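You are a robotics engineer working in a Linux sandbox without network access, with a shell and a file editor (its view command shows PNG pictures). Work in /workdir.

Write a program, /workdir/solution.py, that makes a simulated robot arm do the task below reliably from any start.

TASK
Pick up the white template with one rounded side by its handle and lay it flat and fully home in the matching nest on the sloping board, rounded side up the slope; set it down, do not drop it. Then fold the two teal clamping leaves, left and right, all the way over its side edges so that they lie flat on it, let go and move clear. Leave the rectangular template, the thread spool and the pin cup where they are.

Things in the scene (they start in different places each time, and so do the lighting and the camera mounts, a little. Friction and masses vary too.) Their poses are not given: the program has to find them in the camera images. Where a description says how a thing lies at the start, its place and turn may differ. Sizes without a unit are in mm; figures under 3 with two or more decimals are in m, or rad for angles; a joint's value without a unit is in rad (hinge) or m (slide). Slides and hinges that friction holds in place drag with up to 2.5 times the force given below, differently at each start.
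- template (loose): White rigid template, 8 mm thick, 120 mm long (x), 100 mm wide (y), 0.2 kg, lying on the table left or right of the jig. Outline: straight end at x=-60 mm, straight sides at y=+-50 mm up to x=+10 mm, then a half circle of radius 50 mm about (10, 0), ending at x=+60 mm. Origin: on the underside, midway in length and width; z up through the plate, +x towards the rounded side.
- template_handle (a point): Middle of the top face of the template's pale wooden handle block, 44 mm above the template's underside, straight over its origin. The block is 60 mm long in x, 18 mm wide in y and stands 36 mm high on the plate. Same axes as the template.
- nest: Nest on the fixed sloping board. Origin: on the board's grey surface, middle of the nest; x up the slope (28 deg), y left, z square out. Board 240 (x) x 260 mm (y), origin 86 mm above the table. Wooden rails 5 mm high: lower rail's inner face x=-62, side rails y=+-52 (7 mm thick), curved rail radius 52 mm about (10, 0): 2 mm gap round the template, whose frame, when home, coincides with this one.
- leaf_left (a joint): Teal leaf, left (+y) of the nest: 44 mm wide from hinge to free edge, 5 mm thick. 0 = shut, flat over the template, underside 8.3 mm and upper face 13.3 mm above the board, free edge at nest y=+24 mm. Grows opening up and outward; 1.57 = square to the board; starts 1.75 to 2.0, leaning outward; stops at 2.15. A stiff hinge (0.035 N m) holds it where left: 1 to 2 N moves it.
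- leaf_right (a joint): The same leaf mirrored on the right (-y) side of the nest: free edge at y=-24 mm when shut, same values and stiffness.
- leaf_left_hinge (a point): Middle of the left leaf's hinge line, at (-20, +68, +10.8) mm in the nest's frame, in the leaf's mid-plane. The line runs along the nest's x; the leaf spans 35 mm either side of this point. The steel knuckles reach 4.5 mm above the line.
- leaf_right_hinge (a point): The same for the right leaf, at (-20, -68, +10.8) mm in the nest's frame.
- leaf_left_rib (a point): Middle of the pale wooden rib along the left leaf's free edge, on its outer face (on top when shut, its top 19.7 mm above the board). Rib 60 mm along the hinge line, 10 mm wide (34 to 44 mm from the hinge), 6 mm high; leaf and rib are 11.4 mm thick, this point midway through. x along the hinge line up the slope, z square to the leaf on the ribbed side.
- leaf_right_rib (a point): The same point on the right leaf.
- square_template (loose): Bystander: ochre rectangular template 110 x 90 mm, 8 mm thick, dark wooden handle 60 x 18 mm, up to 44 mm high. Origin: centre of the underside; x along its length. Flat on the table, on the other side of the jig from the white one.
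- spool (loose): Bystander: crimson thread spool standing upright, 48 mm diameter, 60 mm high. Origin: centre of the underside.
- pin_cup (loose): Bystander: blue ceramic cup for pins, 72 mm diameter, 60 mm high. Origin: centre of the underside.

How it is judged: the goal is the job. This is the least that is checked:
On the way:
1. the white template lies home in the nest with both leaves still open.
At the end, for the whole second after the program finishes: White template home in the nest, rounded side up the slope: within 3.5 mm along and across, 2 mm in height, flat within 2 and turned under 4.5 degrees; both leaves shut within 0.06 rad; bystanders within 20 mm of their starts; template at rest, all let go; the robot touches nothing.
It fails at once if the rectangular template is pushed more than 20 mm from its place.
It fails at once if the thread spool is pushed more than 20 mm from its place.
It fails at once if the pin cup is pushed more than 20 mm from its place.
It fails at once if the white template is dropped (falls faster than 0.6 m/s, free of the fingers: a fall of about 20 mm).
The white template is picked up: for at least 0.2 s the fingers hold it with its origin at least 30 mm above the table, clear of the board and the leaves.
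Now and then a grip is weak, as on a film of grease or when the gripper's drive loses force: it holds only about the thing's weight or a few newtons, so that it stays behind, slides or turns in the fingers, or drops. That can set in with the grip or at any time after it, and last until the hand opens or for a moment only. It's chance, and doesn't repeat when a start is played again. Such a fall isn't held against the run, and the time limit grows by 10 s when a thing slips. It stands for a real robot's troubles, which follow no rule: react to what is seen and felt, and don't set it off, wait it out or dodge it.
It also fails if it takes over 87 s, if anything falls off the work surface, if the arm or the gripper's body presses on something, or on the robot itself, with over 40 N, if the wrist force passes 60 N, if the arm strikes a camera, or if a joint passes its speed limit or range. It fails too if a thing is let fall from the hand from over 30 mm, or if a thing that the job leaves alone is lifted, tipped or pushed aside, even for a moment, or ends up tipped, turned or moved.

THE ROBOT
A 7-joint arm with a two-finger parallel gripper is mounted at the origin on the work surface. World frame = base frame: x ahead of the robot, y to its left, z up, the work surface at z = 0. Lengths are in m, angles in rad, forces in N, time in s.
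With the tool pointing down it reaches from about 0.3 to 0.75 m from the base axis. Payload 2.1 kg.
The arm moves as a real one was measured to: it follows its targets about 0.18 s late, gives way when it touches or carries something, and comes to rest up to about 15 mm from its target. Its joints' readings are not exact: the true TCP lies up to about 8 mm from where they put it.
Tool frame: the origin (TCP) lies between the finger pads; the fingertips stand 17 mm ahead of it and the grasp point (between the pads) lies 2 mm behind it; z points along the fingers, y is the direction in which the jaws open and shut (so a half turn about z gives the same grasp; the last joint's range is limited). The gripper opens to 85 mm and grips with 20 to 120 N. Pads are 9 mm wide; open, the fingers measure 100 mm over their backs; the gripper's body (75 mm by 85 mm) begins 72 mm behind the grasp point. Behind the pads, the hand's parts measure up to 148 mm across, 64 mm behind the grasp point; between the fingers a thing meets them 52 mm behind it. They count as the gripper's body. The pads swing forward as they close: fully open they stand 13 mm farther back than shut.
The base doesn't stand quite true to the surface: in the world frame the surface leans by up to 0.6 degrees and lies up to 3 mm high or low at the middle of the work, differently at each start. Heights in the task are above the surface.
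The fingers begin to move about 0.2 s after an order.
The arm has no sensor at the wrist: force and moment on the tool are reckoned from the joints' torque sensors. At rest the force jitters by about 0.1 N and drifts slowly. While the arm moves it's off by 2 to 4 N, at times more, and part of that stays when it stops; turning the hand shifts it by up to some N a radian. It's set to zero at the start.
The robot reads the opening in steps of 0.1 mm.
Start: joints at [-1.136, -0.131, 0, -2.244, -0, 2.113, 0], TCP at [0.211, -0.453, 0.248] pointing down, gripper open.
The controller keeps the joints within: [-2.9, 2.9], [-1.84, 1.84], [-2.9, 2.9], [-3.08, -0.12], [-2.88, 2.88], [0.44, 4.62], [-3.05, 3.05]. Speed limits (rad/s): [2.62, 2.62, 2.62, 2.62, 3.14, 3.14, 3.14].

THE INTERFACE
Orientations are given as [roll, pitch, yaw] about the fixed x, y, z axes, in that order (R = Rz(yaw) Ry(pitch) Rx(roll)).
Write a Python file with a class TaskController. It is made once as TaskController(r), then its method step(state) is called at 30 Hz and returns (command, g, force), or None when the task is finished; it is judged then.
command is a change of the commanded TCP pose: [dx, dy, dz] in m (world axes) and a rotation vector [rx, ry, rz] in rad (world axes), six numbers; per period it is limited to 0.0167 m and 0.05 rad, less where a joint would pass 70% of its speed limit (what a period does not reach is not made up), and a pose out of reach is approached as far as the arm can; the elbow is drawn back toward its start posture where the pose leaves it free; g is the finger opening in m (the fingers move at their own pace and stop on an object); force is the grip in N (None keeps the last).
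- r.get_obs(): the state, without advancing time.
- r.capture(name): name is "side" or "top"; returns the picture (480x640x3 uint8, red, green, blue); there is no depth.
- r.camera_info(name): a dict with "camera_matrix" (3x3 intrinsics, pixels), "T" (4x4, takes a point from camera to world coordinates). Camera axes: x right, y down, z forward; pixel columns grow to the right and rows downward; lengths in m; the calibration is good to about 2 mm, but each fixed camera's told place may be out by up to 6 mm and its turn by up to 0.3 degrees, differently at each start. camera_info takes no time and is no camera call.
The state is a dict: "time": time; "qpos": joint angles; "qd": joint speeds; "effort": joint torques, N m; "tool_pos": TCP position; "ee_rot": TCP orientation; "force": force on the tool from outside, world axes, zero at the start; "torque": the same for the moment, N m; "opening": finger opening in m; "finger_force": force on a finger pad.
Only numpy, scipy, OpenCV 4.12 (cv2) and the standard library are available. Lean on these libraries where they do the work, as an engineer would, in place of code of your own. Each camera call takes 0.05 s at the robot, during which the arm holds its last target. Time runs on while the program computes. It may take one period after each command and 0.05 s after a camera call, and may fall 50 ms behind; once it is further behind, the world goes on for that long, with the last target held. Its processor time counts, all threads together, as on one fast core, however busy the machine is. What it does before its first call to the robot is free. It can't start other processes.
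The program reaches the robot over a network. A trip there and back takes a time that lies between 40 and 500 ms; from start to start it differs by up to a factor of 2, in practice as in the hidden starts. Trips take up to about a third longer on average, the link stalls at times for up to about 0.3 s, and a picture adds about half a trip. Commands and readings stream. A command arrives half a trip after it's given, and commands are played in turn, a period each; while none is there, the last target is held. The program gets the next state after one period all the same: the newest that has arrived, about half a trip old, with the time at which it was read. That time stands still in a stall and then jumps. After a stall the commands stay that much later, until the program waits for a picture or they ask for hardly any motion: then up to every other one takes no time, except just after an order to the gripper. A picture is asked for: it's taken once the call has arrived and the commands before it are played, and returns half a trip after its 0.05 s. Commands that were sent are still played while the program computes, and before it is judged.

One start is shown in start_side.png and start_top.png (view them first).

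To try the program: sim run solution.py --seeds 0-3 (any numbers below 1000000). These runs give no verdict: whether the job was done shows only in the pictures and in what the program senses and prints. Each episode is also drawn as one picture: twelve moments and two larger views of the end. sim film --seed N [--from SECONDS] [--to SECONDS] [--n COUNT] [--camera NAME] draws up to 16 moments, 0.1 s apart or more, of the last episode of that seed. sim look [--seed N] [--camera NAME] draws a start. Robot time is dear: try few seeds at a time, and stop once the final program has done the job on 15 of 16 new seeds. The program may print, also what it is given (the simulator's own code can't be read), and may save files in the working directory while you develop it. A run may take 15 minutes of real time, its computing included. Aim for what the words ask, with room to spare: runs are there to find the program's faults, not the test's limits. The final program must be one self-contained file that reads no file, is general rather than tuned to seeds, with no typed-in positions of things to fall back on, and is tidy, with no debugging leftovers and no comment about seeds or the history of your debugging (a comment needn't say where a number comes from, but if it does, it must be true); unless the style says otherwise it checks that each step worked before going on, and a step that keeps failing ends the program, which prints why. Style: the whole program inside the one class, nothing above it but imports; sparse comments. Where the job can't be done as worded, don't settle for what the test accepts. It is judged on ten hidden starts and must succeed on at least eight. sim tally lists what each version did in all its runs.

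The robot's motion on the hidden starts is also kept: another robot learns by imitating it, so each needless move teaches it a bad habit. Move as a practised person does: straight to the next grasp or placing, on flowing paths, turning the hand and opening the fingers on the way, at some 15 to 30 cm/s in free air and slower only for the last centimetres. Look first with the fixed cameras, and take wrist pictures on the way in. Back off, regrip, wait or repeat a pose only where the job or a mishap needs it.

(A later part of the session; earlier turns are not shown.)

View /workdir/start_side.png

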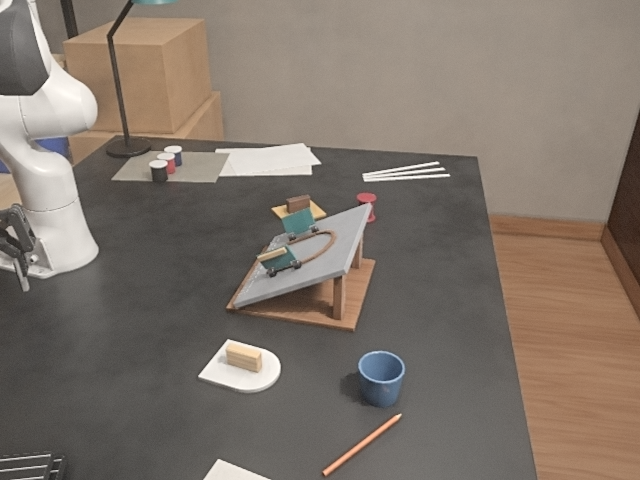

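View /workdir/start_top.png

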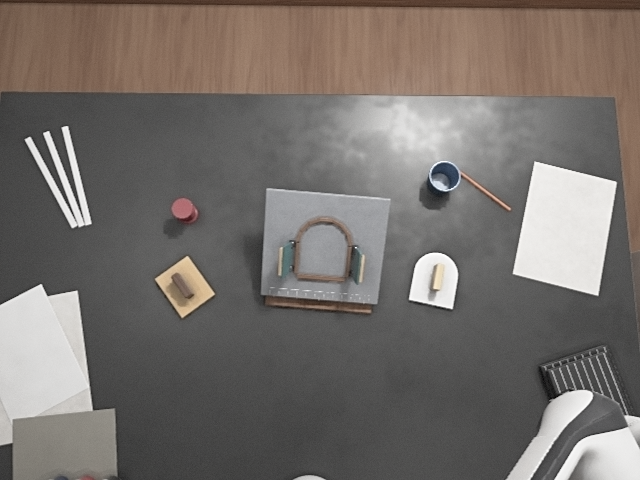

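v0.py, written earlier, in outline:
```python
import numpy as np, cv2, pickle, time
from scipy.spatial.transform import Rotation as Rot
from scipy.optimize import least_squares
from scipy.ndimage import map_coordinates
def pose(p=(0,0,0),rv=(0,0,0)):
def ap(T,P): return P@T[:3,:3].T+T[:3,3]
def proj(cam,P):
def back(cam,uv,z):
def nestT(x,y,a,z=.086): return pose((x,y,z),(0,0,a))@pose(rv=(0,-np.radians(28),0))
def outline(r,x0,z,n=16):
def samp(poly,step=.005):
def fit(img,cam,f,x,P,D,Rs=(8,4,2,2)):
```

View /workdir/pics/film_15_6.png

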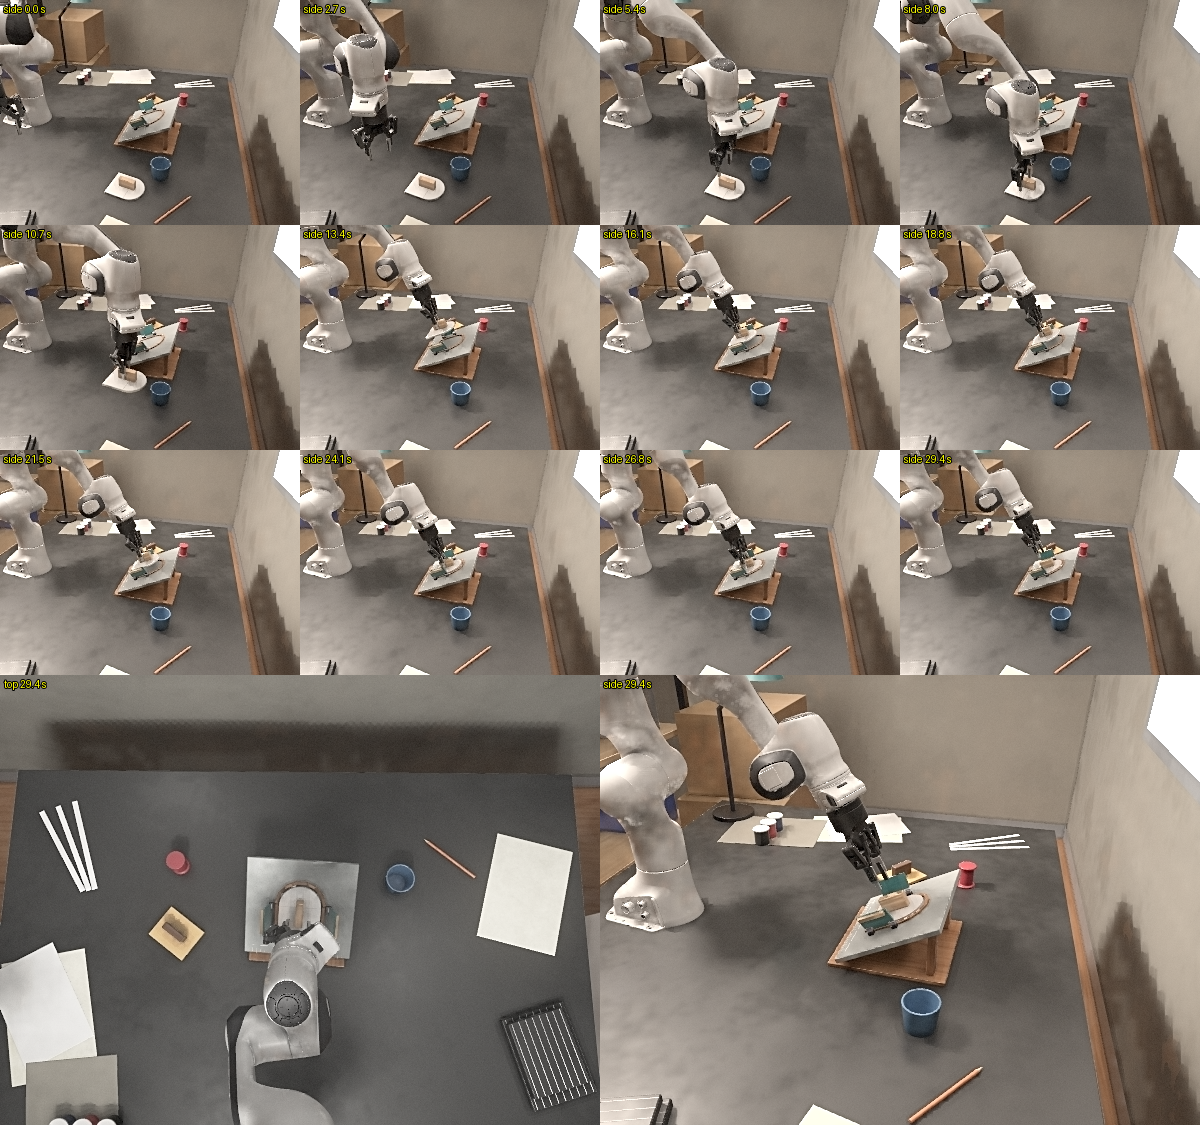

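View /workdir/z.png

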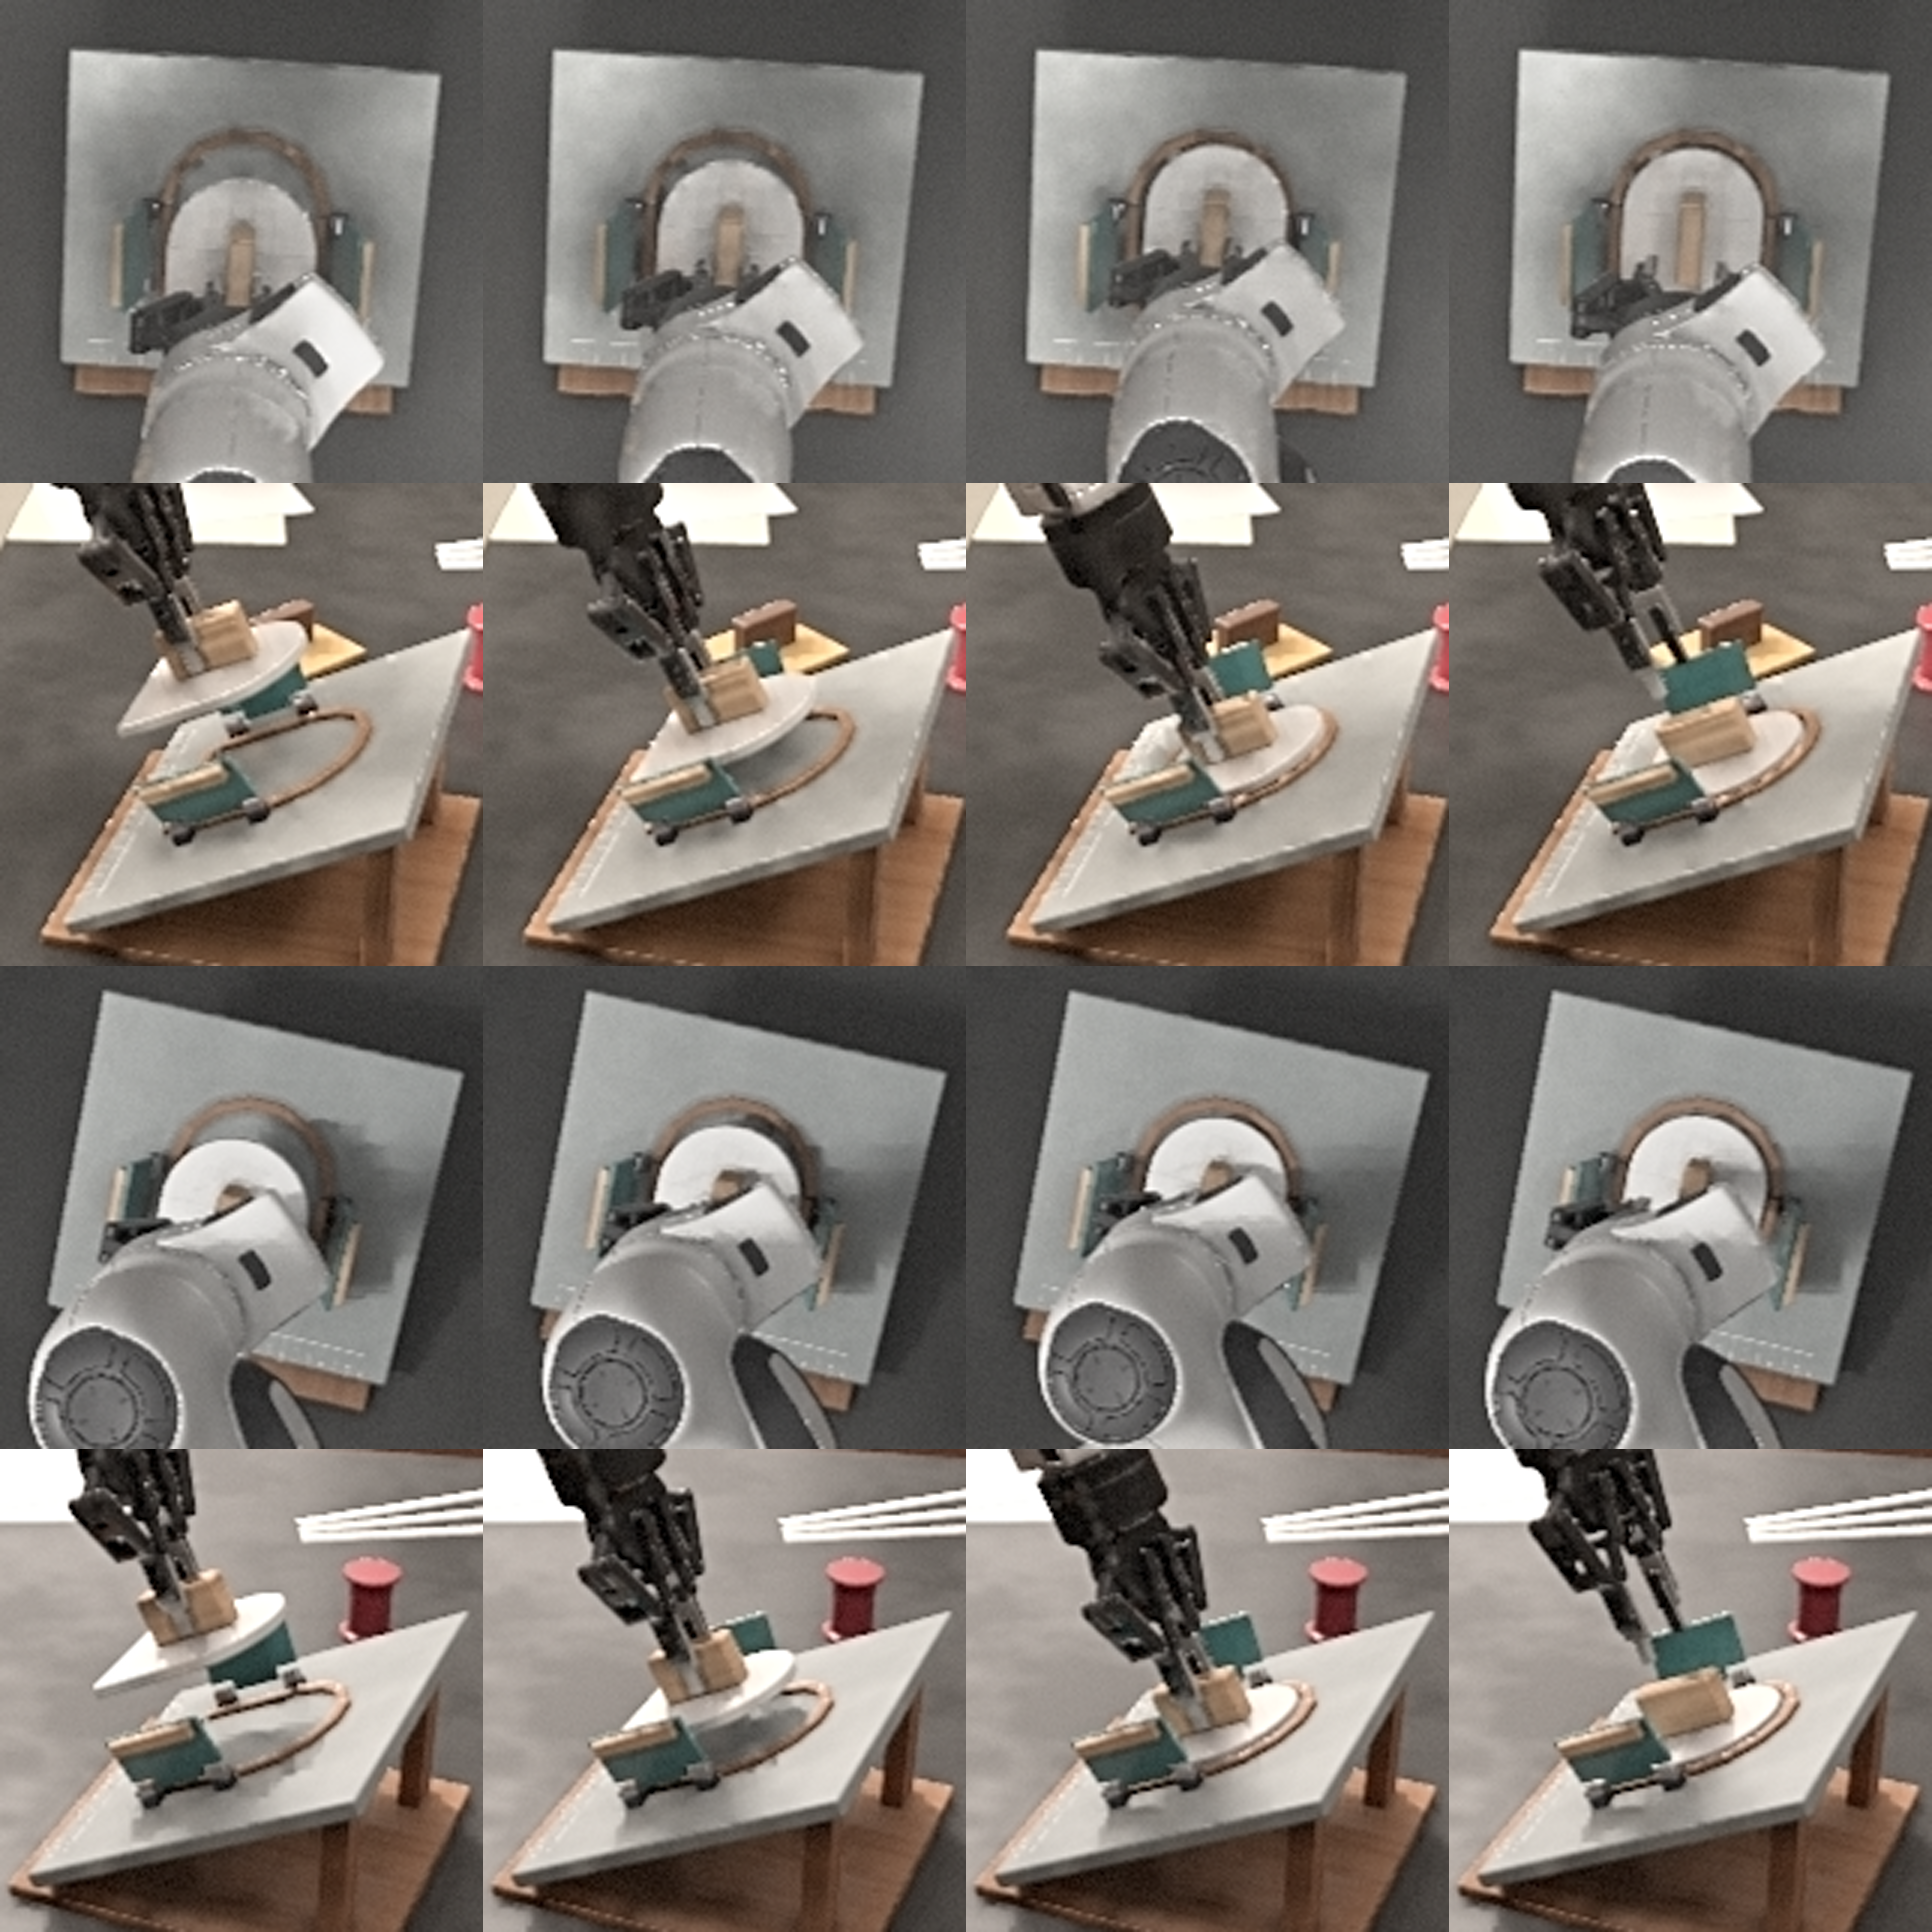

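```bash
cd /workdir; cat > dyn.py <<'E'
from v0 import *
np.set_printoptions(precision=2,suppress=True,linewidth=200)
def fk(q,tcp=0.0):
    T=np.eye(4);Z=[];O=[]
    for a,d,al,t in zip((0,0,0,.0825,-.0825,0,.088),(.333,0,.316,0,.384,0,0),(0,-1,1,1,-1,1,1),q):
        T=T@pose((a,0,0),(al*np.pi/2,0,0))@pose((0,0,d),(0,0,t));Z.append(T[:3,2]);O.append(T[:3,3])
    T=T@pose((0,0,.107+tcp));Z=np.array(Z);O=np.array(O)
    return T,np.vstack([np.cross(Z,T[:3,3]-O).T,Z.T]),np.vstack([np.cross(Z,T[:3,3]-tcp*T[:3,2]-O).T,Z.T])
if __name__=='__main__':
  D=[]
  for s in (6,0):
    log,pics,N,P=pickle.load(open(f'data/e{s}.pkl','rb'))
    X=np.linalg.inv(fk(log[300][3]['qpos'])[0])@log[300][2];print(X*1000);tcp=X[2,3]
    print([round(p['t'],2) for p in pics])
    k=[i for i in range(30,len(log)-1) if log[i][0] not in('press','open','close') or (log[i][0]=='press' and i<650)]
    JJ=[fk(log[i][3]['qpos'],tcp) for i in k];J=np.array([j[1] for j in JJ]);Jf=np.array([j[2] for j in JJ])
    q=np.array([l[3]['qpos'] for l in log]);qd=np.array([log[i][3]['qd'] for i in k]);qdd=np.array([(log[i+1][3]['qd']-log[i-1][3]['qd'])*15 for i in k])
    print('q3 range',q[:,2].min(),q[:,2].max())
    held=np.array([log[i][3]['finger_force']>30 for i in k])
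    for dl in range(3,10):
        E=np.array([np.r_[log[i-dl][1][:3,3]-log[i][2][:3,3],Rot.from_matrix(log[i-dl][1][:3,:3]@log[i][2][:3,:3].T).as_rotvec()] for i in k])
        V=np.einsum('nij,nj->ni',J,qd);A=np.einsum('nij,nj->ni',J,qdd);mv=np.linalg.norm(V[:,:3],axis=1)>.008
        def res(x,JK):
            K=np.diag([40,30,50,25,35,25,10.])+np.einsum('nji,j,njk->nik',JK,np.r_[[x[0]]*3,[x[1]]*3],JK)
            tau=x[2:9]*np.tanh(qd/x[9])+x[10:17]+held[:,None]*J[:,2]*2+x[19:26]*qd
            p=np.einsum('nij,nj->ni',J,np.linalg.solve(K,tau[...,None])[...,0])+x[17]*V+x[18]*A
            return ((E-p)*[1e3,1e3,1e3,100,100,100])[mv]
        for nm,JK in(('tcp',J),('fl',Jf)):
            r=least_squares(lambda x:np.r_[res(x,JK).ravel(),x[10:17]*3,x[19:26]*.3],np.r_[750,15,[1]*7,.01,[0]*7,.1,0,[0]*7],x_scale='jac',max_nfev=25)
            print(s,dl,nm,res(r.x,JK).std(0),r.x)
E
python dyn.py
```

```text
[[1000.     -0.      0.      0.  ]
 [   0.   1000.     -0.     -0.  ]
 [  -0.      0.   1000.    174.43]
 [   0.      0.      0.   1000.  ]]
[0.37, 8.05, 14.38, 17.5, 25.16, 28.08]
q3 range -0.18482684377056421 0.2599716588095523
6 3 tcp [2.68 2.17 1.93 0.71 0.81 0.8 ] [192.43   7.08   0.62   0.99   0.91   0.71   0.86   0.79   0.44   0.01   0.39   0.03  -0.03   0.12   0.41   0.    -0.28   0.11   0.03   6.81   4.34   5.74   8.49   1.38   1.96   1.13]
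6 3 fl [2.41 1.99 1.92 0.74 0.58 0.92] [312.88  10.61   0.67   1.38   0.71   0.66   0.74   0.35   0.47   0.01   0.55  -0.04  -0.5   -0.04   0.28   0.08  -0.32   0.15   0.03   3.79   3.91   3.14   7.05  -2.82   1.3    1.06]
6 4 tcp [2.34 1.86 1.7  0.7  0.81 0.74] [199.16   8.12   0.63   0.92   0.85   0.77   0.91   0.74   0.46   0.01   0.38   0.02  -0.04   0.15   0.37   0.03  -0.28   0.09   0.02   6.27   4.5    5.7    8.04   1.05   2.04   1.14]
6 4 fl [2.08 1.69 1.62 0.71 0.51 0.82] [324.88  11.61   0.66   1.29   0.65   0.72   0.76   0.34   0.49   0.01   0.45  -0.03  -0.42  -0.01   0.19   0.1   -0.31   0.13   0.02   3.36   4.13   3.24   6.66  -2.72   1.28   1.11]
6 5 tcp [2.07 1.61 1.56 0.7  0.81 0.68] [206.75   9.16   0.65   0.85   0.81   0.83   0.96   0.7    0.49   0.01   0.38   0.01  -0.07   0.18   0.33   0.07  -0.29   0.07   0.02   5.62   4.62   5.54   7.61   0.78   2.08   1.11]
6 5 fl [1.83 1.46 1.4  0.69 0.46 0.73] [339.14  12.47   0.66   1.21   0.59   0.78   0.79   0.33   0.51   0.01   0.38  -0.03  -0.36   0.02   0.11   0.11  -0.3    0.1    0.02   2.79   4.33   3.14   6.3   -2.47   1.23   1.11]
6 6 tcp [1.88 1.45 1.49 0.69 0.83 0.63] [215.15  10.16   0.67   0.78   0.78   0.88   1.02   0.66   0.52   0.01   0.39   0.01  -0.1    0.21   0.31   0.1   -0.29   0.04   0.01   4.87   4.72   5.28   7.2    0.54   2.08   1.02]
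6 6 fl [1.67 1.31 1.28 0.66 0.42 0.65] [356.04  13.17   0.67   1.14   0.56   0.84   0.83   0.32   0.53   0.01   0.34  -0.03  -0.34   0.05   0.05   0.13  -0.28   0.07   0.01   2.09   4.51   2.82   5.98  -2.12   1.15   1.07]
6 7 tcp [1.78 1.36 1.48 0.68 0.85 0.6 ] [224.34  11.12   0.7    0.72   0.76   0.93   1.08   0.62   0.56   0.01   0.41  -0.    -0.15   0.24   0.29   0.14  -0.3    0.02   0.01   4.02   4.78   4.89   6.83   0.31   2.04   0.88]
6 7 fl [1.61 1.23 1.24 0.63 0.41 0.59] [376.25  13.69   0.69   1.07   0.53   0.9    0.86   0.32   0.55   0.01   0.33  -0.03  -0.36   0.08   0.01   0.15  -0.27   0.05   0.01   1.27   4.66   2.31   5.69  -1.7    1.02   0.99]
6 8 tcp [1.76 1.34 1.51 0.67 0.87 0.58] [234.21  12.     0.74   0.67   0.75   0.97   1.14   0.59   0.59   0.01   0.45  -0.02  -0.21   0.27   0.28   0.17  -0.3   -0.01   0.01   3.08   4.82   4.39   6.49   0.06   1.96   0.68]
6 8 fl [1.65 1.21 1.25 0.61 0.4  0.55] [400.81  13.97   0.7    1.01   0.51   0.96   0.89   0.31   0.57   0.01   0.33  -0.04  -0.4    0.11  -0.02   0.17  -0.25   0.02   0.01   0.31   4.8    1.59   5.44  -1.27   0.85   0.86]
6 9 tcp [1.83 1.37 1.57 0.66 0.89 0.58] [244.64  12.76   0.76   0.61   0.75   1.01   1.21   0.56   0.63   0.01   0.5   -0.02  -0.29   0.3    0.28   0.2   -0.3   -0.04   0.01   2.05   4.83   3.76   6.19  -0.22   1.83   0.44]
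6 9 fl [1.76 1.23 1.31 0.59 0.41 0.53] [431.19  13.92   0.71   0.95   0.49   1.03   0.92   0.32   0.58   0.01   0.36  -0.04  -0.49   0.13  -0.04   0.18  -0.23  -0.01   0.    -0.81   4.93   0.68   5.22  -0.86   0.63   0.72]
[[1000.     -0.     -0.      0.  ]
 [   0.   1000.     -0.     -0.  ]
 [   0.      0.   1000.    174.43]
 [   0.      0.      0.   1000.  ]]
[0.31, 7.98, 14.24, 17.29, 24.74, 27.59]
q3 range -0.3437878159866671 0.5861414679515979
0 3 tcp [3.2  2.24 2.84 0.99 0.97 1.14] [170.89   6.84   0.82   0.69   0.2    0.98   0.63   0.63   0.29   0.01   0.1    0.24   0.07  -0.28   0.38  -0.33  -0.27   0.12   0.01   4.89   4.65   8.76   5.47   1.03   1.12   1.64]
0 3 fl [2.79 2.12 2.59 0.95 0.71 1.32] [245.76  11.21   0.63   1.1   -0.04   0.94   0.43   0.4    0.29   0.01  -0.22   0.09   0.4   -0.27   0.33  -0.26  -0.37   0.13   0.01   4.82   4.47  11.89   4.42   0.9    0.8    2.16]
0 4 tcp [2.88 1.86 2.55 0.85 0.94 0.99] [181.98   6.54   0.82   0.67   0.25   1.02   0.69   0.65   0.3    0.01   0.14   0.22   0.04  -0.23   0.36  -0.3   -0.26   0.09   0.01   4.2    4.49   7.25   5.23   0.96   0.91   1.48]
0 4 fl [2.46 1.74 2.3  0.82 0.65 1.15] [265.03  11.09   0.62   1.08   0.03   0.97   0.5    0.41   0.3    0.01  -0.17   0.07   0.33  -0.23   0.34  -0.23  -0.35   0.1    0.01   3.98   4.37  10.15   4.19   0.83   0.59   1.93]
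0 5 tcp [2.63 1.57 2.33 0.74 0.93 0.88] [193.41   6.32   0.81   0.64   0.28   1.05   0.72   0.67   0.3    0.01   0.19   0.2    0.    -0.19   0.35  -0.27  -0.25   0.07   0.01   3.55   4.35   6.02   4.99   0.9    0.71   1.35]
0 5 fl [2.23 1.44 2.09 0.71 0.61 1.01] [285.46  11.01   0.6    1.06   0.07   1.01   0.55   0.42   0.32   0.01  -0.1    0.05   0.25  -0.19   0.34  -0.21  -0.33   0.08   0.01   3.16   4.29   8.7    3.97   0.76   0.39   1.74]
0 6 tcp [2.48 1.34 2.17 0.64 0.93 0.8 ] [204.97   6.18   0.8    0.62   0.3    1.09   0.75   0.68   0.31   0.01   0.24   0.18  -0.03  -0.16   0.35  -0.25  -0.24   0.04   0.     2.93   4.22   5.08   4.76   0.85   0.51   1.24]
0 6 fl [2.1  1.21 1.94 0.63 0.59 0.91] [306.6   10.98   0.57   1.03   0.1    1.06   0.61   0.42   0.34   0.01  -0.01   0.03   0.15  -0.15   0.35  -0.19  -0.33   0.05   0.     2.34   4.22   7.56   3.76   0.69   0.21   1.58]
0 7 tcp [2.42 1.2  2.08 0.58 0.94 0.75] [216.45   6.14   0.78   0.59   0.31   1.13   0.77   0.68   0.31   0.01   0.3    0.16  -0.08  -0.13   0.36  -0.23  -0.24   0.02   0.     2.33   4.12   4.44   4.52   0.8    0.31   1.16]
0 7 fl [2.08 1.06 1.86 0.59 0.59 0.83] [327.86  11.     0.52   1.     0.1    1.1    0.66   0.42   0.35   0.01   0.1    0.     0.04  -0.12   0.37  -0.17  -0.32   0.03   0.     1.54   4.18   6.75   3.55   0.6    0.03   1.43]
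0 8 tcp [2.46 1.14 2.04 0.53 0.95 0.73] [227.58   6.19   0.75   0.56   0.3    1.17   0.77   0.68   0.31   0.01   0.38   0.14  -0.14  -0.11   0.37  -0.21  -0.24  -0.01   0.     1.75   4.04   4.07   4.28   0.73   0.11   1.09]
0 8 fl [2.17 0.99 1.83 0.57 0.61 0.79] [348.56  11.04   0.46   0.96   0.08   1.14   0.7    0.42   0.36   0.01   0.24  -0.02  -0.1   -0.09   0.38  -0.16  -0.31  -0.     0.     0.76   4.15   6.28   3.33   0.5   -0.15   1.3 ]
0 9 tcp [2.58 1.15 2.06 0.51 0.96 0.72] [238.01   6.32   0.72   0.52   0.27   1.21   0.77   0.67   0.31   0.01   0.48   0.12  -0.21  -0.1    0.4   -0.2   -0.24  -0.04   0.     1.17   3.98   3.98   4.04   0.65  -0.09   1.02]
0 9 fl [2.34 1.01 1.86 0.58 0.65 0.76] [367.84  11.04   0.39   0.92   0.02   1.18   0.74   0.41   0.37   0.01   0.4   -0.04  -0.26  -0.07   0.4   -0.15  -0.31  -0.03  -0.    -0.02   4.13   6.14   3.11   0.37  -0.34   1.17]
```

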